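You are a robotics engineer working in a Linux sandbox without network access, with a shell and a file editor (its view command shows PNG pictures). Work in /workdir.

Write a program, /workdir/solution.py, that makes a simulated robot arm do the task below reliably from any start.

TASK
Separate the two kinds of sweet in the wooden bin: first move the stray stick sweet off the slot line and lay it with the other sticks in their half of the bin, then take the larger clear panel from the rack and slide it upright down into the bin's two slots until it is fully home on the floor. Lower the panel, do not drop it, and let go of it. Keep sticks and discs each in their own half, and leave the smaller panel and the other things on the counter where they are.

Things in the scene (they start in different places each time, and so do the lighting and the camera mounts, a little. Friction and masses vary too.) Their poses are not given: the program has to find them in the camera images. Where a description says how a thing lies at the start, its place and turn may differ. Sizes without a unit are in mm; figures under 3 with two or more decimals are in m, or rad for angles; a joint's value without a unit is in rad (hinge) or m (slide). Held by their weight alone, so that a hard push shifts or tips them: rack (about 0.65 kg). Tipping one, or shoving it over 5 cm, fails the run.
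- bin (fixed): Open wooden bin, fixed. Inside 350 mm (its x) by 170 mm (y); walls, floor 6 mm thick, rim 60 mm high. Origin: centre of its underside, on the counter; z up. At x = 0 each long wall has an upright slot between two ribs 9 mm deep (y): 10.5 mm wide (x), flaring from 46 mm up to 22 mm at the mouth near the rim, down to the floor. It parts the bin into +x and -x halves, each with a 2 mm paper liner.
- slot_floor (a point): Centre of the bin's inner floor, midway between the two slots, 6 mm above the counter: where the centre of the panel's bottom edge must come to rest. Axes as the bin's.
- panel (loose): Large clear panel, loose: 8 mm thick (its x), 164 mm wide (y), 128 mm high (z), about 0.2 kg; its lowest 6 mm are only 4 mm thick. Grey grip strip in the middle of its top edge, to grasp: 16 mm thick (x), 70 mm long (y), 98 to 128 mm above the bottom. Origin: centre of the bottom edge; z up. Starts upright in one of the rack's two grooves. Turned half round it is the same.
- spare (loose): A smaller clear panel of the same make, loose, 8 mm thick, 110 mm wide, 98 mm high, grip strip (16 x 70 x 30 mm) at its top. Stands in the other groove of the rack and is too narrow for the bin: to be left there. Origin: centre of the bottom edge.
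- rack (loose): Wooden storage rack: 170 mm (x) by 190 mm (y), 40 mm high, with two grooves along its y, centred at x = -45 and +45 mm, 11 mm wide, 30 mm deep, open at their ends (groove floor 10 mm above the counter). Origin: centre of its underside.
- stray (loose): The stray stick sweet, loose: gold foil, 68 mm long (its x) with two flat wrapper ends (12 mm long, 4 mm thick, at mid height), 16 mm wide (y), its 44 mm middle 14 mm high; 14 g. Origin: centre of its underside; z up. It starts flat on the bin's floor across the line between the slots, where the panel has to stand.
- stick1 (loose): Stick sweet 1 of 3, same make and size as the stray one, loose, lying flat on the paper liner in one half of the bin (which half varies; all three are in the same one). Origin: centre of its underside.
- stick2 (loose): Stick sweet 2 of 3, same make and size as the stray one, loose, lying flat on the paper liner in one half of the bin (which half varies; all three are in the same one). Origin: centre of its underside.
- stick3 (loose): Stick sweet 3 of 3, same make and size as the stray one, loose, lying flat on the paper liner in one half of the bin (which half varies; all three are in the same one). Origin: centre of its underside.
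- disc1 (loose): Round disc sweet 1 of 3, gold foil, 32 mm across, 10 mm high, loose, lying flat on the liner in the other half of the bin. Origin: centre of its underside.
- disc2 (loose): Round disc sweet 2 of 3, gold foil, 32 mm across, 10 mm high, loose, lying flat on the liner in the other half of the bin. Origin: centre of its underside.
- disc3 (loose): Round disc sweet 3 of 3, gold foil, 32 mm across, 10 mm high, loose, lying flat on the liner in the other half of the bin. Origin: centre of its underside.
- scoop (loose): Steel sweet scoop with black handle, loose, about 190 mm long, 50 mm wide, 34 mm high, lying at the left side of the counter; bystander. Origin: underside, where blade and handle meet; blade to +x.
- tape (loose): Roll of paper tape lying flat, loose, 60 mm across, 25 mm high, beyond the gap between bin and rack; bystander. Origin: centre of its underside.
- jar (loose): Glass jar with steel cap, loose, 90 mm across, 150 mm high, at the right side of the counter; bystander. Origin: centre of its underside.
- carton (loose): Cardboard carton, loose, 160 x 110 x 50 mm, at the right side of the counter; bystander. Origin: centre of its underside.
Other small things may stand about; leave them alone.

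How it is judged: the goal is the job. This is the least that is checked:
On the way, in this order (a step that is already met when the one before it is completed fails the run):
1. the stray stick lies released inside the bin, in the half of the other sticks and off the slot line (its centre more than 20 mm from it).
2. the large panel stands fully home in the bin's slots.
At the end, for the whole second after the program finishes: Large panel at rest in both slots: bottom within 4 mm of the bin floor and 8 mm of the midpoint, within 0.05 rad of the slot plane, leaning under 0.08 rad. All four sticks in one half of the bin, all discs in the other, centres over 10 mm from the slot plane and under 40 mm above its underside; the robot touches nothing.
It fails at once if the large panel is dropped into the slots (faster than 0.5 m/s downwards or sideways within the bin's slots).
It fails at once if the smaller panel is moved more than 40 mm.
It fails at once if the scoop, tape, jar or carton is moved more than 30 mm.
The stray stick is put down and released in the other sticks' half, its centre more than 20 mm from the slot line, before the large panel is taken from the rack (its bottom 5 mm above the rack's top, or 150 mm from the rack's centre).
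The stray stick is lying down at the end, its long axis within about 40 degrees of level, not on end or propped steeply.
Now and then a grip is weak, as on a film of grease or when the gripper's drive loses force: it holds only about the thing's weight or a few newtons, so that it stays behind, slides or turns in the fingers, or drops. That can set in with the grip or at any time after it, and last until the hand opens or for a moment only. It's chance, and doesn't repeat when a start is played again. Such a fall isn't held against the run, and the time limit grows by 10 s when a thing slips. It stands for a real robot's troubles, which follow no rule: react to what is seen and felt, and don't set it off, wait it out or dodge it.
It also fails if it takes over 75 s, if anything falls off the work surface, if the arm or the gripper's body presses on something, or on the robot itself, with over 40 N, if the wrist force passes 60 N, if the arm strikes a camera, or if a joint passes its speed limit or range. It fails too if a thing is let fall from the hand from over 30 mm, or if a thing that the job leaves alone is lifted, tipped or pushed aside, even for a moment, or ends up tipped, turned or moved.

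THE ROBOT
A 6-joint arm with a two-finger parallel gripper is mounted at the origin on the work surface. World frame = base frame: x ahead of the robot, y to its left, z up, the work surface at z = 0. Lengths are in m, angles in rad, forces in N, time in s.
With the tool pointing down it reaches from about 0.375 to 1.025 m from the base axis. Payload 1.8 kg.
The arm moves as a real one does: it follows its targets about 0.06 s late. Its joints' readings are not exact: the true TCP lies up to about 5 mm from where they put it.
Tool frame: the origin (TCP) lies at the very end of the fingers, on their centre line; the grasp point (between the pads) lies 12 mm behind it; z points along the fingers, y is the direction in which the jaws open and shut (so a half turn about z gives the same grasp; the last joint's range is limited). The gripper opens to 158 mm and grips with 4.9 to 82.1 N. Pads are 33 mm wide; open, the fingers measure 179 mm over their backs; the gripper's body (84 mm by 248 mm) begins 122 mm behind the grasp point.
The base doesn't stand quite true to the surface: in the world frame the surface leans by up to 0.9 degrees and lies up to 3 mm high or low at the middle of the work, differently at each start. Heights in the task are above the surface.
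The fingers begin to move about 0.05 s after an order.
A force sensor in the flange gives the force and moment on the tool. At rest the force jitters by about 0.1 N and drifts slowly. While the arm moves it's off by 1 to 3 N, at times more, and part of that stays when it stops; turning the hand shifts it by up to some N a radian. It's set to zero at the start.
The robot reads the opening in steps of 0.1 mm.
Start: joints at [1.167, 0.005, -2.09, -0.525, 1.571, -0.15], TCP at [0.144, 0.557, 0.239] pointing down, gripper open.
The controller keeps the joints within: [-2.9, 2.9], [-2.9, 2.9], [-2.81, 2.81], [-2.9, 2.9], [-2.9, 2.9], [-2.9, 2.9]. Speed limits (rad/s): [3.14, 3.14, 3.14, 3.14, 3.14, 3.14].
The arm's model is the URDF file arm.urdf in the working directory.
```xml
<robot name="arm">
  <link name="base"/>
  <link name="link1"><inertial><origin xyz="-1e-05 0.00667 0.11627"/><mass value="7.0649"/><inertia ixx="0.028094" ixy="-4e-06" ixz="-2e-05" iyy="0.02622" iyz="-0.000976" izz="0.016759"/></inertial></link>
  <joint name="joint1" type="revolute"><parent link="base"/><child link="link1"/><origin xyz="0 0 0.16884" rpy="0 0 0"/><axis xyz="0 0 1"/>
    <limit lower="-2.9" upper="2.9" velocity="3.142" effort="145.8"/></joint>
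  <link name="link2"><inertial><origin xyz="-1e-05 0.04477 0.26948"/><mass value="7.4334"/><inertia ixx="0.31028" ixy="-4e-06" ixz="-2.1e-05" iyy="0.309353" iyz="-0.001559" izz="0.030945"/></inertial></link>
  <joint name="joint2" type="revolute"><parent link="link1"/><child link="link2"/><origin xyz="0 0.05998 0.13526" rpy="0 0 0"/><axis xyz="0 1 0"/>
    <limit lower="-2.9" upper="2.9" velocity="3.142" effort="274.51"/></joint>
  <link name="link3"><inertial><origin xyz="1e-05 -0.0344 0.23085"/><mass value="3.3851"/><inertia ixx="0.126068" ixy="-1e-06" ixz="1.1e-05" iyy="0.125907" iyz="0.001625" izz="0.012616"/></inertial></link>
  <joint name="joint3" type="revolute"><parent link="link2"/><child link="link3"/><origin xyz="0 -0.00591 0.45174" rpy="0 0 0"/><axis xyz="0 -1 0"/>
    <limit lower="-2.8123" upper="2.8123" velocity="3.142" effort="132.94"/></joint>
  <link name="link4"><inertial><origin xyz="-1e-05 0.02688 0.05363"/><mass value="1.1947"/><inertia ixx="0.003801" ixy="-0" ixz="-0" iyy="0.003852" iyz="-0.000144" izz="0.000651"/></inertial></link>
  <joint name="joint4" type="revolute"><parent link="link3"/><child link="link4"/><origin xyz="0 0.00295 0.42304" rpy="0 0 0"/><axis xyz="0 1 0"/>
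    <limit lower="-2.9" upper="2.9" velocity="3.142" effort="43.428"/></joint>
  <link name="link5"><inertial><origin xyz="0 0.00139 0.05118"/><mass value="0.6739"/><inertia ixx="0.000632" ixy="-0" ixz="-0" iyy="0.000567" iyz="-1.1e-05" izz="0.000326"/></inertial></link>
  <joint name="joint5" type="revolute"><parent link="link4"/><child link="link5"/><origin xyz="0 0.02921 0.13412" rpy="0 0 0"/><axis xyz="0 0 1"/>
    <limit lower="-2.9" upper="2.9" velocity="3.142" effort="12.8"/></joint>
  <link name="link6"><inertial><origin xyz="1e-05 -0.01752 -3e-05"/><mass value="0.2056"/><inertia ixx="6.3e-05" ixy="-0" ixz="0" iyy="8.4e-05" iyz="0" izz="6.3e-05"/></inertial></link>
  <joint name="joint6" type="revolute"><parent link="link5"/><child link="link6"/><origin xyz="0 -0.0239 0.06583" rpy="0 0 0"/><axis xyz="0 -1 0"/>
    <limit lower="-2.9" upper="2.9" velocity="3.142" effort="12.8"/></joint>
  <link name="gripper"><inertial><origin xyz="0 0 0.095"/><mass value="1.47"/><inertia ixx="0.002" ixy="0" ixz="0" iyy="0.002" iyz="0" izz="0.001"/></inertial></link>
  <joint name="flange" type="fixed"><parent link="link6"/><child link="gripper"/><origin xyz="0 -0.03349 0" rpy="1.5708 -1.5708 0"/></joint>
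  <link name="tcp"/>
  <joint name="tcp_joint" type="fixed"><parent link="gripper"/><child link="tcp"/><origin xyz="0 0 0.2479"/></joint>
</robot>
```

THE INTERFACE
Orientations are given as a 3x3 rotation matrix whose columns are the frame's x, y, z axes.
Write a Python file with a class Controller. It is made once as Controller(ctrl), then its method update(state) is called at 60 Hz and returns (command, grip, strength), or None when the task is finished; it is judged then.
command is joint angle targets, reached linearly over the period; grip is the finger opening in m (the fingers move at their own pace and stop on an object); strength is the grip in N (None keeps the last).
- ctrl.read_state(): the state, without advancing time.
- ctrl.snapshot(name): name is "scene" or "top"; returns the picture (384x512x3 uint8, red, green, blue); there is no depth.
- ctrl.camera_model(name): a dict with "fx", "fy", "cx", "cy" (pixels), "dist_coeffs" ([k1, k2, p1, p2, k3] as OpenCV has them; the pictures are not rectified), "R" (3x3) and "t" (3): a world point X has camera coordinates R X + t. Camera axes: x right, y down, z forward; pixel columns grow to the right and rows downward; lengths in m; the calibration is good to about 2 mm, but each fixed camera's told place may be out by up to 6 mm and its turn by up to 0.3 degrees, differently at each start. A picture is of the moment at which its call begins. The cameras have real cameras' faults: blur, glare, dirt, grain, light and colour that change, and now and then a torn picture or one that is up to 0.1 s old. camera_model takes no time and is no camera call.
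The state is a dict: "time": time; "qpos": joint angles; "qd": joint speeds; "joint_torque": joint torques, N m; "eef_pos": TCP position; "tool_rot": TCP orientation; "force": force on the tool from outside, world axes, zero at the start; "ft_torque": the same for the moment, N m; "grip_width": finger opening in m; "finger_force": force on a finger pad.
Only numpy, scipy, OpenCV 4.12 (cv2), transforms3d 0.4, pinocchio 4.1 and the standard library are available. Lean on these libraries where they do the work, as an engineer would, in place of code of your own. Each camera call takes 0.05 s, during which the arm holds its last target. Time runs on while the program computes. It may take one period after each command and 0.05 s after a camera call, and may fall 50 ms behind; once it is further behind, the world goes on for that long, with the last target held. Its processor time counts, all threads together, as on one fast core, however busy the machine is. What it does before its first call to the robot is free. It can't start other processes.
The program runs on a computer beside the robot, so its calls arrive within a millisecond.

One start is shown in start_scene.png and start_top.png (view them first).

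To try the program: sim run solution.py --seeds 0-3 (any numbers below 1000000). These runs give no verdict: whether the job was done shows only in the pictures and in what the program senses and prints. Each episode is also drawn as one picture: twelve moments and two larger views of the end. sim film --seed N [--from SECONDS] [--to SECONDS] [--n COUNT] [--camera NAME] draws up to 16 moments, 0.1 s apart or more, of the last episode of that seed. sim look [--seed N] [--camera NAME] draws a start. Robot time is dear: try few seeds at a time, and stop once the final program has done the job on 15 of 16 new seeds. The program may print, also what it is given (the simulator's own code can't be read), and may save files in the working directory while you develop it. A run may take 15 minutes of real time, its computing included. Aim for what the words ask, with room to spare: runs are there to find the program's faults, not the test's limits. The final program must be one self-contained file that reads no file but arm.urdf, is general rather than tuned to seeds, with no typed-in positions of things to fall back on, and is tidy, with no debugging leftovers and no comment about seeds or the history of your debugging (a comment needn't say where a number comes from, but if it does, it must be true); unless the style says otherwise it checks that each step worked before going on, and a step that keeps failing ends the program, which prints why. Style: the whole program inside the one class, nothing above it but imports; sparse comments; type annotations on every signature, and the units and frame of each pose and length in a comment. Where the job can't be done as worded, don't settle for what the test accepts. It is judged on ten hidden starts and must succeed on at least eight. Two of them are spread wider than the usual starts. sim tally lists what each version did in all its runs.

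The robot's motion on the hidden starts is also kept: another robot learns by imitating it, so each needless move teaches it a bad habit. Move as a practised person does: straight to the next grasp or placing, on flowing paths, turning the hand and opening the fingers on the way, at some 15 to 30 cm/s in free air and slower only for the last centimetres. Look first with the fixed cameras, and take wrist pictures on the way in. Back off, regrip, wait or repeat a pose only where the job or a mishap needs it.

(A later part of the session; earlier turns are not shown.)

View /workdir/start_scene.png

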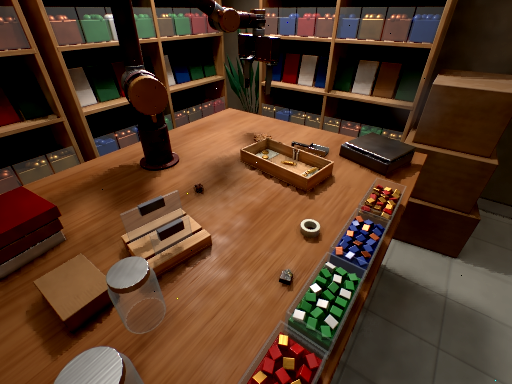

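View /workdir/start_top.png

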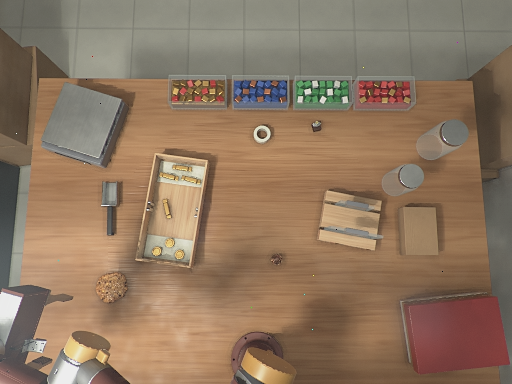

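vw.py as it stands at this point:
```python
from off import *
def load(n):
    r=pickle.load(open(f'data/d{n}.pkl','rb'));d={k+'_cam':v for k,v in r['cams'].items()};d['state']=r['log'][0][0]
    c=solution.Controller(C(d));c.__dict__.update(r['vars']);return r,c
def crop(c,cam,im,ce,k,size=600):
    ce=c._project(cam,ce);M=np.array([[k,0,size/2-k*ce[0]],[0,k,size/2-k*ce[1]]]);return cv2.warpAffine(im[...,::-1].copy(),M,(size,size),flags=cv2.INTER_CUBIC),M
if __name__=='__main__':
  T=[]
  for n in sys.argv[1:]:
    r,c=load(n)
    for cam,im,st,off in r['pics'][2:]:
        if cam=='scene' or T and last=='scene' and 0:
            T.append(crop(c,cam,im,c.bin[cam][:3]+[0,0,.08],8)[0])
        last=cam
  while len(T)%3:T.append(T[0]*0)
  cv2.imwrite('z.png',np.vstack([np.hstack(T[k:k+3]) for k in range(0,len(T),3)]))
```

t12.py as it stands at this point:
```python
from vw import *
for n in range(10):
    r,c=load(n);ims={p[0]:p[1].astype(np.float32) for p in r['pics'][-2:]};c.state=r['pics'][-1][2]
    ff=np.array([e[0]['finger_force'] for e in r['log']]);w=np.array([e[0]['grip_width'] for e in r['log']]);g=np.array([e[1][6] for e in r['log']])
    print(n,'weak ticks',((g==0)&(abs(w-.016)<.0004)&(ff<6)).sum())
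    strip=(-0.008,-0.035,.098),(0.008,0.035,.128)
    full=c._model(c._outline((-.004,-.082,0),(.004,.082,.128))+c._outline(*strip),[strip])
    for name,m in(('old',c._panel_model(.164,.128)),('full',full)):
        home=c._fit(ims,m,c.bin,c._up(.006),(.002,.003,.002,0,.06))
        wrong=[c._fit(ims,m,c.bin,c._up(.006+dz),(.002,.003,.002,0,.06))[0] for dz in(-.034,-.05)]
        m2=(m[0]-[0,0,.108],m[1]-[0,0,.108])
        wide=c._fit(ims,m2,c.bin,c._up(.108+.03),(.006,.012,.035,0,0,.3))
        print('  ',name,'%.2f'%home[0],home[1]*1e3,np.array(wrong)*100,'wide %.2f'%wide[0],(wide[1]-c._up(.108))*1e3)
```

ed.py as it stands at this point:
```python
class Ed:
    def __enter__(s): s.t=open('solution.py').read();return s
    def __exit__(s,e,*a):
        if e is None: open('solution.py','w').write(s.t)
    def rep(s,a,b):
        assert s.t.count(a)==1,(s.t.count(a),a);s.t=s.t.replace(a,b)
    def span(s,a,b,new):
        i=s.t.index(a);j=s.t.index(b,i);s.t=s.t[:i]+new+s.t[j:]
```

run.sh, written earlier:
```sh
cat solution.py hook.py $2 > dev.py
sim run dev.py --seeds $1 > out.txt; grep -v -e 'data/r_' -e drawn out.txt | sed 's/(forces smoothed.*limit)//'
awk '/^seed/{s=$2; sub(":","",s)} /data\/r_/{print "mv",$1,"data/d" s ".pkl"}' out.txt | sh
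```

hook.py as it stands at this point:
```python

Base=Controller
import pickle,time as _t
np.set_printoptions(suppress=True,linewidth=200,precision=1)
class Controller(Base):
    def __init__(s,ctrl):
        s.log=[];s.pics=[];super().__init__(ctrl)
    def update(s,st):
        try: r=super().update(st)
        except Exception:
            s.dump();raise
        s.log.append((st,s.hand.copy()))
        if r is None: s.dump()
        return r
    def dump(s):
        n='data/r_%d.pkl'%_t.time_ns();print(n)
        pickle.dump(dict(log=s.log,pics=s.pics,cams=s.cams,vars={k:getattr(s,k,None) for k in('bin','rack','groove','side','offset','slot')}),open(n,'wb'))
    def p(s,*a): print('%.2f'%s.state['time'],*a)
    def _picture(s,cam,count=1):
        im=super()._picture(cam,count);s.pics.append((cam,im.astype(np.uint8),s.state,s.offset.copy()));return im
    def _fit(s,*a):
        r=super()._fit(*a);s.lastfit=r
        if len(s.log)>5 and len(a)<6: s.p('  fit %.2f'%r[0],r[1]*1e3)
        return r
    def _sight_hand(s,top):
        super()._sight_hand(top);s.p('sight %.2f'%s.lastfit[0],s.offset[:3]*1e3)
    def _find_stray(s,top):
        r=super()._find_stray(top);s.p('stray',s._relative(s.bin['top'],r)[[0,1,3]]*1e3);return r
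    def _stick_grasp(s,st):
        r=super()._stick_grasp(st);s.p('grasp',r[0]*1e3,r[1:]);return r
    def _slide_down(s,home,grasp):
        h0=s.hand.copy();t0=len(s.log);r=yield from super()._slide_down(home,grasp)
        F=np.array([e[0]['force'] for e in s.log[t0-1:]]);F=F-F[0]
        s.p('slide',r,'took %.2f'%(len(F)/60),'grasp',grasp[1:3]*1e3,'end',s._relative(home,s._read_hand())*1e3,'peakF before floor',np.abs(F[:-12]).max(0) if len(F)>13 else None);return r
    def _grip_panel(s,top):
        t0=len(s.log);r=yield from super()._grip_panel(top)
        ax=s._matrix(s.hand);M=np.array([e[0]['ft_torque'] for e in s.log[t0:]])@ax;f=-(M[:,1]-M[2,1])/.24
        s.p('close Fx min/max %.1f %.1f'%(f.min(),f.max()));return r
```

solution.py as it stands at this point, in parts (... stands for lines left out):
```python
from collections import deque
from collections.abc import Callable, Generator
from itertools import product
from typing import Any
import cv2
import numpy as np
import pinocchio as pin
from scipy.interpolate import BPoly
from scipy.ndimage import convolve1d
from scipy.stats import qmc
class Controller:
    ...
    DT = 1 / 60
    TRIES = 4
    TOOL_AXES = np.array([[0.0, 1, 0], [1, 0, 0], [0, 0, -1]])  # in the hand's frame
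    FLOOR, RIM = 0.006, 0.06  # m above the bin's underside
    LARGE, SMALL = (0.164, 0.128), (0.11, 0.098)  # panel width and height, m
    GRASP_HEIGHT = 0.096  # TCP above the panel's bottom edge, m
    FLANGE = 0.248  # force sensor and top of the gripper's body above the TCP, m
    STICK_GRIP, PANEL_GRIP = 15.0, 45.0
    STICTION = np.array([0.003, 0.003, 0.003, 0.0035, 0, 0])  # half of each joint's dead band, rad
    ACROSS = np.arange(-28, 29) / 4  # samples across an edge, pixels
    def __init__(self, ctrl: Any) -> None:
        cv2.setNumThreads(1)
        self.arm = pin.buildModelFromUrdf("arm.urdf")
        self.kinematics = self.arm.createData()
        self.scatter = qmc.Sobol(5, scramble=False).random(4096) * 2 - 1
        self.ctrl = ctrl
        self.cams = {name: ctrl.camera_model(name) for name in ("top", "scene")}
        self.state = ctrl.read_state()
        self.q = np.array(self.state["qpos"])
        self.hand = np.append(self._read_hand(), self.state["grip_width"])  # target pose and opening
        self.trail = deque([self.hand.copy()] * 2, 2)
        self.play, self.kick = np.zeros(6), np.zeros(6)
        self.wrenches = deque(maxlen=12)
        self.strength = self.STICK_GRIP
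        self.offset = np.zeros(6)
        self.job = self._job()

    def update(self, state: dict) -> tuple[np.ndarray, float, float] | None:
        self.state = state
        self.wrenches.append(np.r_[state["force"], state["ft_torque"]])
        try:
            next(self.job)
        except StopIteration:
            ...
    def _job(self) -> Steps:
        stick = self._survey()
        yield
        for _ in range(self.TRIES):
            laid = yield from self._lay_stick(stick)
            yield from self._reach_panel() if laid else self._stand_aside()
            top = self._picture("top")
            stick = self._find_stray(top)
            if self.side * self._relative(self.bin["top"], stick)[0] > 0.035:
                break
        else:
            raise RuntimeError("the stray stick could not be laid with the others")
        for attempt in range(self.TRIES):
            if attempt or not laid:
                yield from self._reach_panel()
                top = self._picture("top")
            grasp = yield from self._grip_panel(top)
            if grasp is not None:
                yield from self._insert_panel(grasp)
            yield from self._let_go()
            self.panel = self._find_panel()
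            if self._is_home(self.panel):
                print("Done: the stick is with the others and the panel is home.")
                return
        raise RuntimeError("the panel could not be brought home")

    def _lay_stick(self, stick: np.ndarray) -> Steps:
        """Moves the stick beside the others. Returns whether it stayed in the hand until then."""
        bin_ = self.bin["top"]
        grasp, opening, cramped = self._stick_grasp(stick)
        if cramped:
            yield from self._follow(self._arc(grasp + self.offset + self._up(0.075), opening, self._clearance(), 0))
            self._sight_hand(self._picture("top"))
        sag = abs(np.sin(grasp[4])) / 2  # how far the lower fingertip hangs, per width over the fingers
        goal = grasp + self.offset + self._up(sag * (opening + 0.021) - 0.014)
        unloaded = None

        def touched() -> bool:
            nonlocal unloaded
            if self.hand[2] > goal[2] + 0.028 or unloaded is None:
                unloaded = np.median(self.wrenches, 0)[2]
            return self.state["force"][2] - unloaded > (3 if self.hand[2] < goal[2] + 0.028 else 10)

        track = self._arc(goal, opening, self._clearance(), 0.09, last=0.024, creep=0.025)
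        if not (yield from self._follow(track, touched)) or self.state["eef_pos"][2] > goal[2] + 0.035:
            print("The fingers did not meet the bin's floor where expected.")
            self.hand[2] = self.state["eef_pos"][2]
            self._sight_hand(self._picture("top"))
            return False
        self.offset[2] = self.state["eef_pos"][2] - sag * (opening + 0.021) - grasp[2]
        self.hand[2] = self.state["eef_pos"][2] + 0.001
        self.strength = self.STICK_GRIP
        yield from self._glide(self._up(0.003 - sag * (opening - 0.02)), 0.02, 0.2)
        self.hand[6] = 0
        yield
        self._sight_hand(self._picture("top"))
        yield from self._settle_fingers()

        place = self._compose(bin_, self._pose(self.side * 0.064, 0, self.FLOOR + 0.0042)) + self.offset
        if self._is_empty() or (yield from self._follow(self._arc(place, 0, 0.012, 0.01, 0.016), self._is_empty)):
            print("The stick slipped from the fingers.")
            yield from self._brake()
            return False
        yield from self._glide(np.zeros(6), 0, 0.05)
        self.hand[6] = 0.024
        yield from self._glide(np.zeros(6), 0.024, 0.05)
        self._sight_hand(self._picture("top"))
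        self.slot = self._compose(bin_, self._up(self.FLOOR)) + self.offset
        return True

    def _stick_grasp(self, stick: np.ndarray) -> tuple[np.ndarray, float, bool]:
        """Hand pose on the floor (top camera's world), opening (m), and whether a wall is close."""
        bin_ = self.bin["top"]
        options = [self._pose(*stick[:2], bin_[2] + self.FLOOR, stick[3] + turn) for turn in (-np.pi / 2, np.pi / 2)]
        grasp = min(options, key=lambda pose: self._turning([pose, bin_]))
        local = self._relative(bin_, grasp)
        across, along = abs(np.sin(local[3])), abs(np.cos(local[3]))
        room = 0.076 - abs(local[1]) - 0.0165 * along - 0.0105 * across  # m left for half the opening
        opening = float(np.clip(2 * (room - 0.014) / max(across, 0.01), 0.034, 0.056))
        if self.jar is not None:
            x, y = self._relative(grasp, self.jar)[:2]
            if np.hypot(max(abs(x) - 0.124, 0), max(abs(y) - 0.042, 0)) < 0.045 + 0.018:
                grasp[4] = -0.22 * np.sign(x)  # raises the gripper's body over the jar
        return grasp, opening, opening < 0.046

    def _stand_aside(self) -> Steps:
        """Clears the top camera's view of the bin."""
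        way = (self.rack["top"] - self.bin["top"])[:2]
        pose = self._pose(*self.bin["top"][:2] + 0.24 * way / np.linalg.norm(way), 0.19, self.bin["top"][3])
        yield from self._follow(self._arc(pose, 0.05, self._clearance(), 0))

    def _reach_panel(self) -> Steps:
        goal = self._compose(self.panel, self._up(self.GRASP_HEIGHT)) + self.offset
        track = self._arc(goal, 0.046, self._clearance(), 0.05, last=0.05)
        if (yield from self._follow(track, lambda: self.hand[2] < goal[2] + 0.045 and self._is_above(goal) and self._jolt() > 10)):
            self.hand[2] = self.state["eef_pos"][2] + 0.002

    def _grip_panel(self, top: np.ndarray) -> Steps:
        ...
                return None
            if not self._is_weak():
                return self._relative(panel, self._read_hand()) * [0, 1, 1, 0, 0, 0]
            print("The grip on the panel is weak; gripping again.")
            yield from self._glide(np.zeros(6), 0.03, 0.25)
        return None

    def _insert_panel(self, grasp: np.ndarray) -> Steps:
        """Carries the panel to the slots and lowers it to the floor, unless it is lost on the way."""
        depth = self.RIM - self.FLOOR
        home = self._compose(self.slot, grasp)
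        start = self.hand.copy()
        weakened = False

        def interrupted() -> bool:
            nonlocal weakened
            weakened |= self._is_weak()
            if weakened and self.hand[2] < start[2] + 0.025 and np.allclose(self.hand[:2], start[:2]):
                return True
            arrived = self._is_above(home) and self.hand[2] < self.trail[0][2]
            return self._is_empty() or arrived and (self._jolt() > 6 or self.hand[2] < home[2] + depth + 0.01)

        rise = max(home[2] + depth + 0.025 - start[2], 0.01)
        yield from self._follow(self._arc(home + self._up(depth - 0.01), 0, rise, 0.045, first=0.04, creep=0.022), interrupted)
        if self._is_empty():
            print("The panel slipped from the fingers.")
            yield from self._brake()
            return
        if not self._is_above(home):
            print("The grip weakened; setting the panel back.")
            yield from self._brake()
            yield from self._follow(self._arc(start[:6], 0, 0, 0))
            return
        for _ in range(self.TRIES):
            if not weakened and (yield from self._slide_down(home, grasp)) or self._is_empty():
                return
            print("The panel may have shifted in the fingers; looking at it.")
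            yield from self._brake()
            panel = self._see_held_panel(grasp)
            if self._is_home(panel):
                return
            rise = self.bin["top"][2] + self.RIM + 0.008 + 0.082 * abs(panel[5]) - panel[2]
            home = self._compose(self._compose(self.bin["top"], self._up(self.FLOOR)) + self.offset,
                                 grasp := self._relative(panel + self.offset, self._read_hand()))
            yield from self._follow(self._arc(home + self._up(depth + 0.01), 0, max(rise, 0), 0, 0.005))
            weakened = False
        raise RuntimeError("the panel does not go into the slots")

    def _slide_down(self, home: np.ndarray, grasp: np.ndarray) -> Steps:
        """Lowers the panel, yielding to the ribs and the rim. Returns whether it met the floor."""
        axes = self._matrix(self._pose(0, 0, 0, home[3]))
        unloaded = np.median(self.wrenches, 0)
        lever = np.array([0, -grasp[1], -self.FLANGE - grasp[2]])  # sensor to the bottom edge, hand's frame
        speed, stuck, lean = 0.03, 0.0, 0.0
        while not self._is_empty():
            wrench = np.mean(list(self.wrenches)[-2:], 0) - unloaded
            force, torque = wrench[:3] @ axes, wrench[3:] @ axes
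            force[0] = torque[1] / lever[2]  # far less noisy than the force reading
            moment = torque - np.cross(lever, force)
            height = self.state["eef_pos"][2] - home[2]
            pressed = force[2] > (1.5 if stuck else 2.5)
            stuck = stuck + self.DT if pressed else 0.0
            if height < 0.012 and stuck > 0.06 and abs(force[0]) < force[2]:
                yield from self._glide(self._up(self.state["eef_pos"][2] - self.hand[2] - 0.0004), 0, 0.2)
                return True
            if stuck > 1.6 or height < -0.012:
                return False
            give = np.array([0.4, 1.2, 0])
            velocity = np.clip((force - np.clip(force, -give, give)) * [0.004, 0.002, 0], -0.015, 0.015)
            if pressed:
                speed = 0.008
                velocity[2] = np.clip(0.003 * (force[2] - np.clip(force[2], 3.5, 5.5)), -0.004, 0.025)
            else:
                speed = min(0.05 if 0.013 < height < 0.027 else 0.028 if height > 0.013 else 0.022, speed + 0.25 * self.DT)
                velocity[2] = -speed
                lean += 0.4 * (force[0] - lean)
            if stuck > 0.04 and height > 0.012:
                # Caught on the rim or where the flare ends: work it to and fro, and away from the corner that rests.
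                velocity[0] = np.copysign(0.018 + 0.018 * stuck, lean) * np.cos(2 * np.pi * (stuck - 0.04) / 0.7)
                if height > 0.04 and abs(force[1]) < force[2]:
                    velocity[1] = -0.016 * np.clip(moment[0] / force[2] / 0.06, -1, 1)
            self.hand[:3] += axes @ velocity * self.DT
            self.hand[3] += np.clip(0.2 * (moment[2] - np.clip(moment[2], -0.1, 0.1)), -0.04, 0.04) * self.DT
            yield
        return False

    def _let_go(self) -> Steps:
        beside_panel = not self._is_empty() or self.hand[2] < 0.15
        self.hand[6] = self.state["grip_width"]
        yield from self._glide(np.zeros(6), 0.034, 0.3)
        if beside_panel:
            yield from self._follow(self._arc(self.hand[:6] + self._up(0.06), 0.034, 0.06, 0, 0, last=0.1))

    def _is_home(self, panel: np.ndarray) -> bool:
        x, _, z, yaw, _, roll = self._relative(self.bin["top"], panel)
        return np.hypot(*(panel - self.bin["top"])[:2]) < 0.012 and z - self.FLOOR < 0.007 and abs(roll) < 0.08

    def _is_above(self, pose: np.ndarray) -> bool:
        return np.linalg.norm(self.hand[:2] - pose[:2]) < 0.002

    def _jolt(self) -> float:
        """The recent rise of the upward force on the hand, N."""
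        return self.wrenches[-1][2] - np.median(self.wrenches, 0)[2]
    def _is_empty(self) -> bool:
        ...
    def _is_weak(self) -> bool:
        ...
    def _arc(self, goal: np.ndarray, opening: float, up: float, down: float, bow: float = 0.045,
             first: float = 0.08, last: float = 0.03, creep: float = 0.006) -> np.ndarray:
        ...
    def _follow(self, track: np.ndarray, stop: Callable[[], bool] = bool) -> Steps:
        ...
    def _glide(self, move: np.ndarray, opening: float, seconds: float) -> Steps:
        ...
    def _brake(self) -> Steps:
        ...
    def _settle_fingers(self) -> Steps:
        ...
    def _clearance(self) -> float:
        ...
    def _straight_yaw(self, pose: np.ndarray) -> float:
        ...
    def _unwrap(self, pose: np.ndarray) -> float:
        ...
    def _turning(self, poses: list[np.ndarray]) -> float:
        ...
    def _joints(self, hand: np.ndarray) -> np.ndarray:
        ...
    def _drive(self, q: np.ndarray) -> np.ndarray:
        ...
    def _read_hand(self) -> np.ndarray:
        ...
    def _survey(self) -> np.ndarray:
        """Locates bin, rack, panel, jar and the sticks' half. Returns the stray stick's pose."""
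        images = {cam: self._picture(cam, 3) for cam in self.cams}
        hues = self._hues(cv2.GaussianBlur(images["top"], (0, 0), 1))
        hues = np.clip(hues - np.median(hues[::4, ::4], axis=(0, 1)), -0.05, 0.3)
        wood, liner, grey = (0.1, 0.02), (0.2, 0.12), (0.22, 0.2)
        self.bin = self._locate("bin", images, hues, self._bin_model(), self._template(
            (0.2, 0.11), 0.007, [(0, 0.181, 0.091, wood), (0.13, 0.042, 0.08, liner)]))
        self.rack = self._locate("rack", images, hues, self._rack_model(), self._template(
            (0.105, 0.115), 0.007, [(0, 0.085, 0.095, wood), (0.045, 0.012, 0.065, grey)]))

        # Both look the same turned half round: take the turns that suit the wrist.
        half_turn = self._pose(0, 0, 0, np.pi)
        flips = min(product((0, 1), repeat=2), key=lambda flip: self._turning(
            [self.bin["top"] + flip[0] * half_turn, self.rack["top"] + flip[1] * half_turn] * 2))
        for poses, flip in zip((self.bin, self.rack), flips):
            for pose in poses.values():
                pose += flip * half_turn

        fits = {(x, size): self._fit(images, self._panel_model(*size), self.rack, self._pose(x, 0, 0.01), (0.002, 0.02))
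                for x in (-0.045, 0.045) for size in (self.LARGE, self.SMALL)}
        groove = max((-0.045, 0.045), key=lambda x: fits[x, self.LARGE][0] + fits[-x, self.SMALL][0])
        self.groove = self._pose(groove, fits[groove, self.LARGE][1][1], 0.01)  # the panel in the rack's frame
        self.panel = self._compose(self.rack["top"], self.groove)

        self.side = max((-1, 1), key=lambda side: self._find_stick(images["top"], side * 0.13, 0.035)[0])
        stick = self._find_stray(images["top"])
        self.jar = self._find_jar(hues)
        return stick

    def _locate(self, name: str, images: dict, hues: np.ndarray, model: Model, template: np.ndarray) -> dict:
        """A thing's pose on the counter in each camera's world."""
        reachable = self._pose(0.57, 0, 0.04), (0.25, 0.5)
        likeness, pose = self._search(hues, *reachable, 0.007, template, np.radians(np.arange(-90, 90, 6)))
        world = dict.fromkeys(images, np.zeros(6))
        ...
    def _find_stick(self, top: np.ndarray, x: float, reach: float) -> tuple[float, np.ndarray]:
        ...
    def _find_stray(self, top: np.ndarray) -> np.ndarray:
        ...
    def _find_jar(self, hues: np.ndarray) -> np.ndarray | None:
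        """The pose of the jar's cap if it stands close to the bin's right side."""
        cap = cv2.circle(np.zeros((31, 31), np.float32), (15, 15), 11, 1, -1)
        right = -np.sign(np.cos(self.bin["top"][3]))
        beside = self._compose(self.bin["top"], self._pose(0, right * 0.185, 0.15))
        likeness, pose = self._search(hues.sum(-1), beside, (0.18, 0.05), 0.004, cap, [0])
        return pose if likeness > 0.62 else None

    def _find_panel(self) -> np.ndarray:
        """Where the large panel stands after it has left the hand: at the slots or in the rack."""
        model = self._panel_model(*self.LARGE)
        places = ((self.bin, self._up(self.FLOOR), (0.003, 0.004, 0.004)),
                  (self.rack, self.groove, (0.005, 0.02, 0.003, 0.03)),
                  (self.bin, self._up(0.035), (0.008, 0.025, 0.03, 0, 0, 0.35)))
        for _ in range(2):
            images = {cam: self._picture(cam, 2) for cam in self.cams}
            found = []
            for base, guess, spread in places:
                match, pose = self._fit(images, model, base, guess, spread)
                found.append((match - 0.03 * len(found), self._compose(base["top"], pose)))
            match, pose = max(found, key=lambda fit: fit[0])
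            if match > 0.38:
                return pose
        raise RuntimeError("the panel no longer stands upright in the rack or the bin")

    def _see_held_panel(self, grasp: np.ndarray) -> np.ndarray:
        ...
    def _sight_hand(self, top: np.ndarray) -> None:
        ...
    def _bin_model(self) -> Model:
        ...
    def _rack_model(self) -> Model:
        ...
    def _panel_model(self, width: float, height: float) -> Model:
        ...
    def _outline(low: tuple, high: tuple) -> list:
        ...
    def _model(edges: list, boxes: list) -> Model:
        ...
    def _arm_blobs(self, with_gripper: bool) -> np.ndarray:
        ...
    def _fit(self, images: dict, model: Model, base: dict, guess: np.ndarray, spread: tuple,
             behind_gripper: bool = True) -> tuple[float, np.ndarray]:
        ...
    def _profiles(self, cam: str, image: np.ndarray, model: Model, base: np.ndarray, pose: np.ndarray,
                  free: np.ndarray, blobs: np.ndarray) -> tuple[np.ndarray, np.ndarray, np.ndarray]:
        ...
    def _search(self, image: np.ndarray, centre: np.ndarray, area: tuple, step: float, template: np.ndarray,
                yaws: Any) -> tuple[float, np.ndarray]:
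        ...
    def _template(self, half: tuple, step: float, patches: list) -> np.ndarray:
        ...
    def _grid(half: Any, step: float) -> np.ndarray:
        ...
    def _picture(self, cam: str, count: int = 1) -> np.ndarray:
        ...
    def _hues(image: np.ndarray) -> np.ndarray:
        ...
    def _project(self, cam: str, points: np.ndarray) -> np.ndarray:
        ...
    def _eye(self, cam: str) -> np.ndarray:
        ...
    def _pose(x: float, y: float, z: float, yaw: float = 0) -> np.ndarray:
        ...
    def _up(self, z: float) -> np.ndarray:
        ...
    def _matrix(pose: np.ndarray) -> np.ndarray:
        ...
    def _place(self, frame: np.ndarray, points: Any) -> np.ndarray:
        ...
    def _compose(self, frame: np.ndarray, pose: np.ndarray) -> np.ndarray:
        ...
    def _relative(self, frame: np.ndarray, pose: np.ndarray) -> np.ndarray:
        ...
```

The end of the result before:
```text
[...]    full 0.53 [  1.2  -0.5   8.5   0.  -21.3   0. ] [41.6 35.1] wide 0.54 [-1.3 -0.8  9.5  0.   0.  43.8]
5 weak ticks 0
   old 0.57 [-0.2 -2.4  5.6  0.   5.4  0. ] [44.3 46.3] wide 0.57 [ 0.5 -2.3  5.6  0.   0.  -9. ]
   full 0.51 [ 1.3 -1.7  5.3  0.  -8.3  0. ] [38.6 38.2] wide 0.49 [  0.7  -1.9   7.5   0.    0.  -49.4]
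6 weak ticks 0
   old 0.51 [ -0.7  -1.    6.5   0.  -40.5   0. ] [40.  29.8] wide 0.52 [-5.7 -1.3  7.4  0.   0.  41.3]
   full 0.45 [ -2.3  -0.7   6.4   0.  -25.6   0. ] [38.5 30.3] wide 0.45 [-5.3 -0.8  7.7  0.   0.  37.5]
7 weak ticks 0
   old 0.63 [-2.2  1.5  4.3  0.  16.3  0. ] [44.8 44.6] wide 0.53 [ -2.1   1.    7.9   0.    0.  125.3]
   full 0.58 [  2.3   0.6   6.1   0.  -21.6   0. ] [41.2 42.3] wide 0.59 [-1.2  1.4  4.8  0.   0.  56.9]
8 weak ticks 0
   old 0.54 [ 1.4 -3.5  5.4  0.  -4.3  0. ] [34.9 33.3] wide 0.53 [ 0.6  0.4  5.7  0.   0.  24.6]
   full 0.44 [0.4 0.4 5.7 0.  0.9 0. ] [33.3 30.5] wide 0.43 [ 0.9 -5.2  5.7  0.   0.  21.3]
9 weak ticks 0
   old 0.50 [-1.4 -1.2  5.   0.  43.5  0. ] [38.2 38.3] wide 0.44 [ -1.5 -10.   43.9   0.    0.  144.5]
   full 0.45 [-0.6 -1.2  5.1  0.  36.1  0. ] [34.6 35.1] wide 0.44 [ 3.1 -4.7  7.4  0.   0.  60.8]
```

```bash
cd /workdir; cat > t12.py <<'E'
from vw import *
feats={'rgb':lambda a:a,'br':lambda a:np.repeat(np.log((a[...,2:]+8)/(a[...,:1]+8))*60+160,3,2),
 'mix':lambda a:np.dstack([np.log((a[...,2]+8)/(a[...,0]+8))*60+160]*2+[np.log(a.mean(2)+8)*20+60])}
res={k:[] for k in feats};G=[]
for n in range(10):
    r,c=load(n);m=c._panel_model(.164,.128);c.state=r['pics'][-1][2]
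    for name,f in feats.items():
        ims={p[0]:f(p[1].astype(np.float32)) for p in r['pics'][-2:]};st={p[0]:f(p[1].astype(np.float32)) for p in r['pics'][:2]}
        sp=(.002,.003,.002,0,.06)
        a=[c._fit(ims,m,c.bin,c._up(.006+dz),sp)[0] for dz in(0,-.034,-.05)]+[c._fit(st,m,c.bin,c._up(.006),sp)[0],c._fit(st,m,c.rack,c.groove,(.004,.02))[0],c._fit(ims,m,c.rack,c.groove,(.004,.02))[0],c._fit(st,m,c.bin,c._up(.035),(0.008, 0.025, 0.03, 0, 0, 0.35))[0]]
        m2=(m[0]-[0,0,.108],m[1]-[0,0,.108])
        wide=c._fit(ims,m2,c.bin,c._up(.108+.03),(.006,.012,.035,0,0,.3))
        res[name].append(np.r_[np.array(a)*100,wide[0]*100,(wide[1]-c._up(.114))[[0,1,2,5]]*1e3])
print('home  low  low  empty | rack rack-empty | wide-empty wide  pose')
for k in res: print(k);print(np.array(res[k]))
E
python3 t12.py
```

```text
home  low  low  empty | rack rack-empty | wide-empty wide  pose
rgb
[[ 47.9  34.8  31.7  27.1  48.7  21.5  32.4  45.8   5.7   1.7   8.5  53. ]
 [ 54.7  38.8  40.6  24.8  53.5  33.4  24.9  58.4  -3.7   0.2   1.5  49. ]
 [ 62.6  44.3  38.4  40.2  55.3  23.3  37.3  63.1  -6.7  -3.1   0.8  43.8]
 [ 53.   38.5  35.   26.5  53.6  31.3  32.4  51.9  -0.4   2.8  -0.3 -65.9]
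 [ 61.1  47.1  39.5  37.4  57.2  34.5  40.3  62.   -1.2  -0.8   3.3  23.7]
 [ 57.1  44.3  46.3  36.1  53.3  39.1  42.4  56.9   0.5  -2.3  -0.4  -9. ]
 [ 51.5  40.   29.8  24.8  53.2  32.9  22.7  51.8  -5.7  -1.3   1.4  41.3]
 [ 62.9  44.8  44.6  42.2  61.   27.6  36.5  52.9  -2.1   1.    1.9 125.3]
 [ 53.7  34.9  33.3  20.7  52.1  32.2  20.9  52.9   0.6   0.4  -0.3  24.6]
 [ 49.7  38.2  38.3  29.7  50.5  24.   40.1  44.1  -1.5 -10.   37.9 144.5]]
br
[[  19.    13.6   12.9   19.5   25.6   10.4   19.1   18.6   -4.9    2.    -0.6   22.1]
 [  25.3   16.7   17.2    7.3   28.6   14.7   10.4   25.2   -3.2   -1.6    4.9   71. ]
 [  40.7   24.3   22.2   25.2   41.    13.5   28.4   41.4   -6.6   -4.     1.5   39. ]
 [  30.5   21.2   17.5   20.1   30.3   19.7   24.7   30.6    1.9  -11.5    7.8 -139.5]
 [  32.7   22.5   19.6   23.1   32.4   15.9   24.5   34.9   -1.4   -1.1    7.2  -12.8]
 [  31.5   26.4   25.8   25.1   30.1   14.8   28.3   33.     0.4   -6.7    1.8  -46.5]
 [  26.6   19.6   15.8   14.4   31.    15.9   15.1   27.9   -5.4   -0.2    2.4   57.6]
 [  40.6   23.8   22.4   30.4   40.2   13.6   33.7   39.1   -0.     1.4    1.7  -41.7]
 [  27.7   17.8   17.6   13.8   30.8   17.2   12.9   26.1   -1.2   -8.5   66.4  113.8]
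 [  27.1   25.1   21.7   28.5   32.1   15.9   35.9   32.4   -1.9   -7.2   50.7  168.9]]
mix
[[ 17.9  12.2  11.1  16.2  23.5   9.1  19.7  18.3  -4.8   1.4  -0.2  25.9]
 [ 25.4  15.1  16.    6.5  28.2  13.8   9.2  26.3  -2.9  -1.7   2.   38.9]
 [ 36.8  22.   19.   22.2  37.5  11.8  24.4  37.9  -2.5  -8.1   4.4  40.7]
 [ 26.8  18.9  15.1  18.4  27.4  16.9  20.7  26.8   1.7 -11.5  10.8 -92.1]
 [ 30.8  21.8  16.7  19.4  30.4  14.   21.6  32.1  -1.5  -1.1   3.6 -38.3]
 [ 30.1  23.7  23.5  20.5  27.9  17.2  24.6  29.9   0.4  -6.6   1.9 -46.8]
 [ 25.8  17.8  13.4  12.6  28.3  16.1  12.6  26.7  -5.7  -0.4   2.3  62.4]
 [ 38.   23.3  20.5  27.   36.8  13.6  27.8  37.6  -0.1   1.5   1.1 -40. ]
 [ 25.9  16.2  15.4  11.2  27.8  16.2   7.4  25.9   0.1   0.4  -0.3 -81.5]
 [ 25.1  22.   18.5  23.5  28.3  14.3  30.5  27.1  -1.6  -7.3  51.  167. ]]
```

```bash
cd /workdir; python3 - <<'E'
from ed import *
with Ed() as e:
    e.span("        self.q = np.array(self.state","    def update",'''        self.q = np.array(self.state["qpos"])
        self.hand = np.append(self._read_hand(), self.state["grip_width"])  # target pose, then the opening in m
        self.trail = deque([self.hand.copy()] * 2, 2)
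        self.play, self.kick = np.zeros(6), np.zeros(6)  # rad, per joint
        self.wrenches = deque(maxlen=12)  # N and N m, world axes
        self.strength = self.STICK_GRIP
        self.offset = np.zeros(6)  # m, world axes
        self.bin, self.rack = {}, {}  # poses of their undersides, keyed by camera
        self.panel = self.jar = None  # poses of the large panel's bottom edge and of the jar's cap
        self.groove = None  # the large panel's first pose, in the rack's frame
        self.slot = None  # the panel's goal pose, in the hand's world
        self.side = 0  # sign of the bin's x in the sticks' half
        self.job = self._job()

''')
    e.rep("""            if grasp is not None:
                yield from self._insert_panel(grasp)
            yield from self._let_go()
            self.panel = self._find_panel()
""","""            seated = grasp is not None and (yield from self._insert_panel(grasp))
            yield from self._let_go()
            self.panel = self._find_panel(seated)
""")
    e.span("    def _lay_stick","    def _stand_aside",'''    def _lay_stick(self, stick: np.ndarray) -> Steps:
        """Moves the stick beside the others. Returns whether it stayed in the hand until then."""
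        grasp, opening, cramped = self._stick_grasp(stick)
        if cramped:
            yield from self._follow(self._arc(grasp + self.offset + self._up(0.075), opening, self._clearance(), 0))
            self._sight_hand(self._picture("top"))
        slant = abs(np.sin(grasp[4])) / 2
        sag = slant * (opening + 0.021)  # m, the lower fingertip under the TCP
        floor = grasp + self.offset + self._up(sag)

        def touched() -> bool:
            return self._is_above(floor) and self._jolt() > (3 if self.hand[2] < floor[2] + 0.014 else 10)

        track = self._arc(floor - self._up(0.015), opening, self._clearance(), 0.09, last=0.024, creep=0.026)
        met = yield from self._follow(track, touched)
        self.hand[2] = self.state["eef_pos"][2] + 0.001
        if not met or self.hand[2] > floor[2] + 0.022:
            print("The fingers did not meet the bin's floor where expected.")
            self._sight_hand(self._picture("top"))
            return False
        self.offset[2] += self.state["eef_pos"][2] - floor[2]
        self.strength = self.STICK_GRIP
        yield from self._glide(self._up(0.003 - slant * (opening - 0.02)), 0.02, 0.2)
        self.hand[6] = 0
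        yield
        self._sight_hand(self._picture("top"))
        yield from self._settle_fingers()

        # Parallel to the other sticks, and as near their liner as leaves room for a finger.
        place = self._compose(self.bin["top"], self._pose(self.side * 0.066, 0, self.FLOOR + 0.0042)) + self.offset
        if (yield from self._follow(self._arc(place, 0, 0.017, 0.012, 0.012), self._is_empty)):
            print("The stick slipped from the fingers.")
            yield from self._brake()
            return False
        yield from self._glide(np.zeros(6), 0.024, 0.1)
        self._sight_hand(self._picture("top"))
        return True

    def _stick_grasp(self, stick: np.ndarray) -> tuple[np.ndarray, float, bool]:
        """Hand pose on the floor (top camera's world), opening (m), and whether a wall is close."""
        bin_ = self.bin["top"]
        options = [self._pose(*stick[:2], bin_[2] + self.FLOOR, stick[3] + turn) for turn in (-np.pi / 2, np.pi / 2)]
        grasp = options[np.argmin([self._turning([pose, bin_]) for pose in options])]
        _, y, _, yaw, _, _ = self._relative(bin_, grasp)
        across, along = abs(np.sin(yaw)), abs(np.cos(yaw))
        room = (0.076 - abs(y) - 0.0165 * along) / max(across, 0.01) - 0.0185  # m, spare between stick and ribs
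        gap = np.clip(room / 2, 0.003, 0.018)  # m, from the stick to the finger on the wall's side
        grasp = self._compose(grasp, self._pose((gap - 0.018) / 2 * np.sign(y * np.sin(yaw)), 0, 0))
        if self.jar is not None:
            x, y = self._relative(grasp, self.jar)[:2]
            if np.hypot(max(abs(x) - 0.124, 0), max(abs(y) - 0.042, 0)) < 0.045 + 0.018:
                grasp[4] = -0.22 * np.sign(x)  # raises the gripper's body over the jar
        return grasp, 0.034 + gap, gap < 0.012

''')
    e.rep("""                break
        else:""","""                break
            print("The stick is not with the others yet.")
        else:""")
    e.rep("""            yield from self._reach_panel() if laid""","""            self.slot = self._compose(self.bin["top"], self._up(self.FLOOR)) + self.offset
            yield from self._reach_panel() if laid""")
    e.span("        track = self._arc(goal, 0.046","    def _grip_panel",'''
        def bumped() -> bool:
            return self.hand[2] < goal[2] + 0.045 and self._is_above(goal) and self._jolt() > 10

        if (yield from self._follow(self._arc(goal, 0.046, self._clearance(), 0.05, last=0.05), bumped)):
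            self.hand[2] = self.state["eef_pos"][2] + 0.002

''')
    e.span("    def _insert_panel","    def _slide_down",'''    def _insert_panel(self, grasp: np.ndarray) -> Steps:
        """Carries the panel, held at `grasp` (panel's frame), to the slots. Returns whether it was seated."""
        depth = self.RIM - self.FLOOR
        home = self._compose(self.slot, grasp)
        start = self.hand[:6].copy()

        def interrupted() -> bool:
            if self._is_above(home) and self.hand[2] < self.trail[0][2]:
                return self._is_empty() or self._jolt() > 6 or self.hand[2] < home[2] + depth + 0.009
            return self._is_empty() or self._is_weak() and self.hand[2] < start[2] + 0.025

        rise = max(home[2] + depth + 0.025 - start[2], 0.01)
        track = self._arc(home + self._up(depth - 0.01), 0, rise, 0.045, first=0.04, last=0.034, creep=0.022)
        yield from self._follow(track, interrupted)
        if not self._is_empty() and not self._is_above(home):
            print("The grip weakened; setting the panel back.")
            yield from self._brake()
            yield from self._follow(self._arc(start, 0, 0, 0))
            return False
        for _ in range(self.TRIES):
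            if (yield from self._slide_down(home, grasp)):
                return True
            yield from self._brake()
            if self._is_empty():
                print("The panel slipped from the fingers.")
                return False
            print("The panel does not go down as expected; looking at it.")
            panel = self._see_held_panel(grasp)
            if self._is_home(panel):
                return True
            grasp = self._relative(panel + self.offset, self._read_hand())
            home = self._compose(self._compose(self.bin["top"], self._up(self.FLOOR)) + self.offset, grasp)
            rise = self.bin["top"][2] + self.RIM + 0.008 + self.LARGE[0] / 2 * abs(panel[5]) - panel[2]
            yield from self._follow(self._arc(home + self._up(depth + 0.012), 0, max(rise, 0), 0, 0.005))
        raise RuntimeError("the panel does not go into the slots")

''')
    e.rep('"""Lowers the panel, yielding to the ribs and the rim. Returns whether it met the floor."""','"""Lowers the hand to `home`, yielding to the ribs and the rim. Returns whether the panel met the floor."""')
    e.rep("# sensor to the bottom edge, hand's frame","# m, sensor to bottom edge, hand's frame")
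    e.rep("speed, stuck, lean = 0.03, 0.0, 0.0","speed, stuck, lean = 0.034, 0.0, 0.0  # m/s down, s pressed, N sideways before that")
    e.rep("speed = min(0.05 if 0.013 < height < 0.027 else 0.028 if height > 0.013 else 0.022, speed + 0.25 * self.DT)","speed = min(np.interp(height, (0.007, 0.015), (0.022, 0.034)), speed + 0.25 * self.DT)")
    e.span("            if stuck > 0.04 and","            self.hand[:3] += axes",'''            if stuck > 0.04 and height > 0.04 and abs(force[1]) < force[2]:  # a corner on the rim: draw it inwards
                velocity[1] = -0.016 * np.clip(moment[0] / force[2] / 0.06, -1, 1)
            caught = stuck - (0.4 if height > 0.044 else 0.04)
            if caught > 0 and height > 0.012:  # resting where the flare ends: ease it to and fro
                velocity[0] = np.copysign(0.018 + 0.018 * caught, lean) * np.cos(2 * np.pi * caught / 0.7)
''')
    e.rep("if stuck > 1.6 or","if stuck > 1.5 or")
    e.rep("np.zeros(6), 0.034, 0.3)","np.zeros(6), 0.042, 0.32)")
    e.rep("self._up(0.06), 0.034,","self._up(0.06), 0.042,")
    e.span("        x, _, z, yaw, _, roll = self._relative(self.bin","    def _is_above",'''        x, y, z, _, _, roll = self._relative(self.bin["top"], panel)
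        return np.hypot(x, y) < 0.012 and z - self.FLOOR < 0.008 and abs(roll) < 0.08

''')
    e.span("        flips = min(product","        for poses, flip",'''        _, flips = min((self._turning([self.bin["top"] + a * half_turn, self.rack["top"] + b * half_turn] * 2), (a, b))
                       for a, b in product((0, 1), repeat=2))
''')
    e.span("        fits = {(x, size)","        stick = self._find_stray(images",'''        fits = {(x, size): self._fit(images, self._panel_model(*size), self.rack, self._pose(x, 0, 0.01), (0.002, 0.02))
                for x in (-0.045, 0.045) for size in (self.LARGE, self.SMALL)}
        _, x = max((fits[x, self.LARGE][0] + fits[-x, self.SMALL][0], x) for x in (-0.045, 0.045))
        match, pose = fits[x, self.LARGE]
        if match < 0.3:
            raise RuntimeError("the large panel cannot be found in the rack")
        self.groove = self._pose(x, pose[1], 0.01)
        self.panel = self._compose(self.rack["top"], self.groove)

        _, self.side = max((self._find_stick(images["top"], side * 0.13, 0.035)[0], side) for side in (-1, 1))
''')
    e.rep("""        stick = self._find_stray(images["top"])
        self.jar = self._find_jar(hues)
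        return stick""","""        self.jar = self._find_jar(hues)
        return self._find_stray(images["top"])""")
    e.span("    def _find_panel","    def _sight_hand",'''    def _find_panel(self, seated: bool) -> np.ndarray:
        """The pose of the large panel after it has left the hand: at the slots or in the rack."""
        options = [(self.bin, self._up(self.FLOOR), (0.002, 0.003, 0.002, 0, 0.06), 0.1 * seated)]
        options += [(self.rack, self.groove, (0.004, 0.02), 0)]
        options += [(self.bin, self._up(z), (0.008, 0.008, 0.01), -0.02) for z in (0.04, 0.057)]
        options += [(self.bin, np.array([0, 0.03 * roll, 0.044, 0, 0, roll]), (0.006, 0.012, 0.012, 0, 0, 0.1), -0.06)
                    for roll in (-0.2, 0.2)]
        for _ in range(2):
            match, pose = self._best_panel(options)
            if match > 0.43:
                return pose
        raise RuntimeError("the panel no longer stands upright in the rack or the bin")

    def _see_held_panel(self, grasp: np.ndarray) -> np.ndarray:
        """The pose of the panel in the hand, which may have slid or turned since it was held at `grasp`."""
        self._sight_hand(self._picture("top"))
        hand = self._relative(self.bin["top"], self._read_hand() - self.offset)
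        held = self._relative(grasp, np.zeros(6))
        options = [(self.bin, self._compose(hand, held + self._up(z)), (0.003, 0.003, 0.009), 0.03 * (z == 0))
                   for z in (0.015, 0, -0.015, -0.03)]
        options += [(self.bin, self._compose(hand + [0, 0, 0, 0, 0, roll], held), (0.003, 0.012, 0.015, 0, 0, 0.1), -0.05)
                    for roll in (-0.2, 0.2)]
        return self._best_panel(options)[1]

    def _best_panel(self, options: list) -> tuple[float, np.ndarray]:
        """Match and pose of the best of several (base, guess in its frame, spread, bonus) for the large panel."""
        images = {cam: self._picture(cam, 2) for cam in self.cams}
        model = self._panel_model(*self.LARGE)
        matches, poses = [], []
        for base, guess, spread, bonus in options:
            match, pose = self._fit(images, model, base, guess, spread)
            matches.append(match + bonus)
            poses.append(self._compose(base["top"], pose))
        return max(matches), poses[np.argmax(matches)]

''')
E
python3 - <<'E'
s=open('/workdir/hook.py').read()
s=s.replace("        if len(s.log)>5 and len(a)<6: s.p('  fit %.2f'%r[0],r[1]*1e3)\n","        if len(s.log)>5 and len(a)<6: s.ms.append(round(r[0],2))\n").replace("s.log=[];","s.ms=[];s.log=[];")
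s+='''    def _best_panel(s,o):
        s.ms=[];r=super()._best_panel(o);s.p('panel',s.ms,s._relative(s.bin['top'],r[1])*1e3);return r
'''
open('/workdir/hook.py','w').write(s)
E
cat > x_slip.py <<'E'
    # fault injection for testing only: the fingers part for a moment
    def _drive(s,q): return Base._drive(s,q)
Plain=Controller
class Controller(Plain):
    def update(s,st):
        r=super().update(st)
        if r is None: return r
        if not hasattr(s,'case'):
            s.case=CASES[int(np.argmin([abs(s.bin['top'][0]-x) for x in KEYS]))];s.left=None;print('CASE',s.case)
        what,cond,ticks=s.case
        held=s.hand[6]==0 and abs(st['grip_width']-.016)<.001 and (s.strength>20)==(what=='panel')
        if s.left is None and held and cond(s,st): s.left=ticks;s.p('INJECT',st['eef_pos']*1e3)
        if s.left:
            s.left-=1
            if s.hand[6]>0.01: s.left=0
            else: return r[0],.0175,r[2]
        return r
near=lambda s,st:np.linalg.norm(st['eef_pos'][:2]-s.slot[:2])<.004
H=lambda s,st:st['eef_pos'][2]-s.slot[2]-.096
KEYS=[.552,.464,.5376,.5466]
CASES=[('stick',lambda s,st:st['eef_pos'][2]>.034,12),
 ('panel',lambda s,st:True,42),
 ('panel',lambda s,st:near(s,st) and H(s,st)<.095,3),
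 ('panel',lambda s,st:near(s,st) and H(s,st)<.044,25)]
E
sh run.sh 10-13 x_slip.py
```

```text
seed 10: ran (22.87 s, 0.2 s of it while the program computed)
  peaks : {'wrist_N': 16.39, 'joint_speed': 0.46}
  printed:
    0.00 stray [ -2.7   9.2 837.8]
    CASE ('stick', <function <lambda> at 0x7f9a48116160>, 12)
    0.52 grasp [ 551.6  147.3    6.4 -949.7    0.     0. ] (np.float64(0.052000000000000005), np.False_)
    4.25 sight 0.65 [0.3 2.2 4.7]
    4.78 INJECT [549.  150.   34.7]
    The stick slipped from the fingers.
    7.50 stray [ -12.4   10.6 1047.2]
    The stick is not with the others yet.
    7.50 grasp [ 542.4  150.7    6.4 -740.2    0.     0. ] (np.float64(0.052000000000000005), np.False_)
    10.33 sight 0.69 [1.  3.1 4.8]
    11.93 sight 0.72 [0.2 2.5 4.8]
    14.67 stray [  -67.      2.  -1570.8]
    14.67 sight 0.77 [2.5 1.5 4.8]
    15.08 close Fx min/max -0.5 0.6
    20.28 slide True took 2.57 grasp [ 1.4 96.1] end [ 2.2  0.7 -2.9  1.6 -2.6  1. ] peakF before floor [3.5 2.  8.3]
    21.37 panel [0.55, 0.33, 0.44, 0.39, 0.44, 0.43] [ -1.2  -4.2   7.1   0.  -26.4   0. ]
    Done: the stick is with the others and the panel is home.
seed 11: ran (21.21 s, 0.31 s of it while the program computed)
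  peaks : {'wrist_N': 15.81, 'joint_speed': 0.45}
  printed:
    0.00 stray [ 26.6 -18.1 523.6]
    CASE ('panel', <function <lambda> at 0x7ff80ecbe200>, 42)
    0.56 grasp [  485.    244.5     2.6 -1326.6     0.      0. ] (np.float64(0.052000000000000005), np.False_)
    4.08 sight 0.52 [7.7 2.3 1.9]
    5.96 sight 0.60 [7.7 2.7 1.9]
    8.96 stray [  -68.      8.  -1570.8]
    8.96 sight 0.60 [7.1 0.2 1.9]
    9.29 INJECT [ 505.4 -165.   108.8]
    10.14 close Fx min/max -0.2 1.5
    The grip weakened; setting the panel back.
    11.97 panel [0.22, 0.56, 0.24, 0.2, 0.22, 0.24] [ 149.8 -410.4   14.4  344.9   -0.     0. ]
    13.11 sight 0.58 [7.  0.2 1.9]
    13.53 close Fx min/max -0.1 1.9
    18.56 slide True took 2.20 grasp [-0.  96.2] end [ 0.6  0.7  2.4  0.3 -2.3  1.6] peakF before floor [1.9 1.8 3.8]
    19.64 panel [0.62, 0.25, 0.46, 0.46, 0.45, 0.48] [-0.6 -1.1  6.1  0.   6.4 -0. ]
    Done: the stick is with the others and the panel is home.
seed 12: ran (18.57 s, 0.26 s of it while the program computed)
  peaks : {'wrist_N': 18.09, 'joint_speed': 0.55}
  printed:
    0.00 stray [ -29.3   10.  -139.6]
    CASE ('panel', <function <lambda> at 0x7f249a46a2a0>, 3)
    0.57 grasp [  510.9  -161.      6.7 -1908.1     0.      0. ] (np.float64(0.052000000000000005), np.False_)
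    5.21 sight 0.74 [ 2.6 -2.5  4.3]
    7.39 sight 0.76 [ 2.6 -1.9  4.3]
    10.59 stray [   64.     12.  -1570.8]
    10.59 sight 0.68 [-0.8 -0.   4.3]
    11.01 close Fx min/max -2.8 1.8
    13.78 INJECT [ 540.5 -179.4  201.4]
    15.99 slide True took 1.87 grasp [-2.5 95. ] end [ 1.3 -0.3 10.6  1.2 -4.  -0.3] peakF before floor [ 5.2  1.8 12.4]
    17.07 panel [0.49, 0.28, 0.38, 0.33, 0.32, 0.35] [-0.5  1.4  5.6  0.  -8.5  0. ]
    Done: the stick is with the others and the panel is home.
seed 13: stopped at 75.00 s: out of time (75.0 s, 0.33 s of it while the program computed)
  peaks : {'wrist_N': 22.08, 'joint_speed': 0.37}
  printed:
    0.00 stray [  -35.3    -0.8 -1047.2]
    CASE ('panel', <function <lambda> at 0x7f1be4522340>, 25)
    0.64 grasp [ 511.5 -110.3    6.6  379.5   -0.     0. ] (np.float64(0.052000000000000005), np.False_)
    5.12 sight 0.63 [-2.  -2.   1.8]
    6.88 sight 0.67 [-2.6 -1.1  1.8]
    9.53 stray [   66.     -1.  -1570.8]
    9.53 sight 0.64 [-3.5 -1.2  1.8]
    9.94 close Fx min/max -0.3 0.1
    13.16 INJECT [ 544.1 -115.5  148.2]
4 run
```

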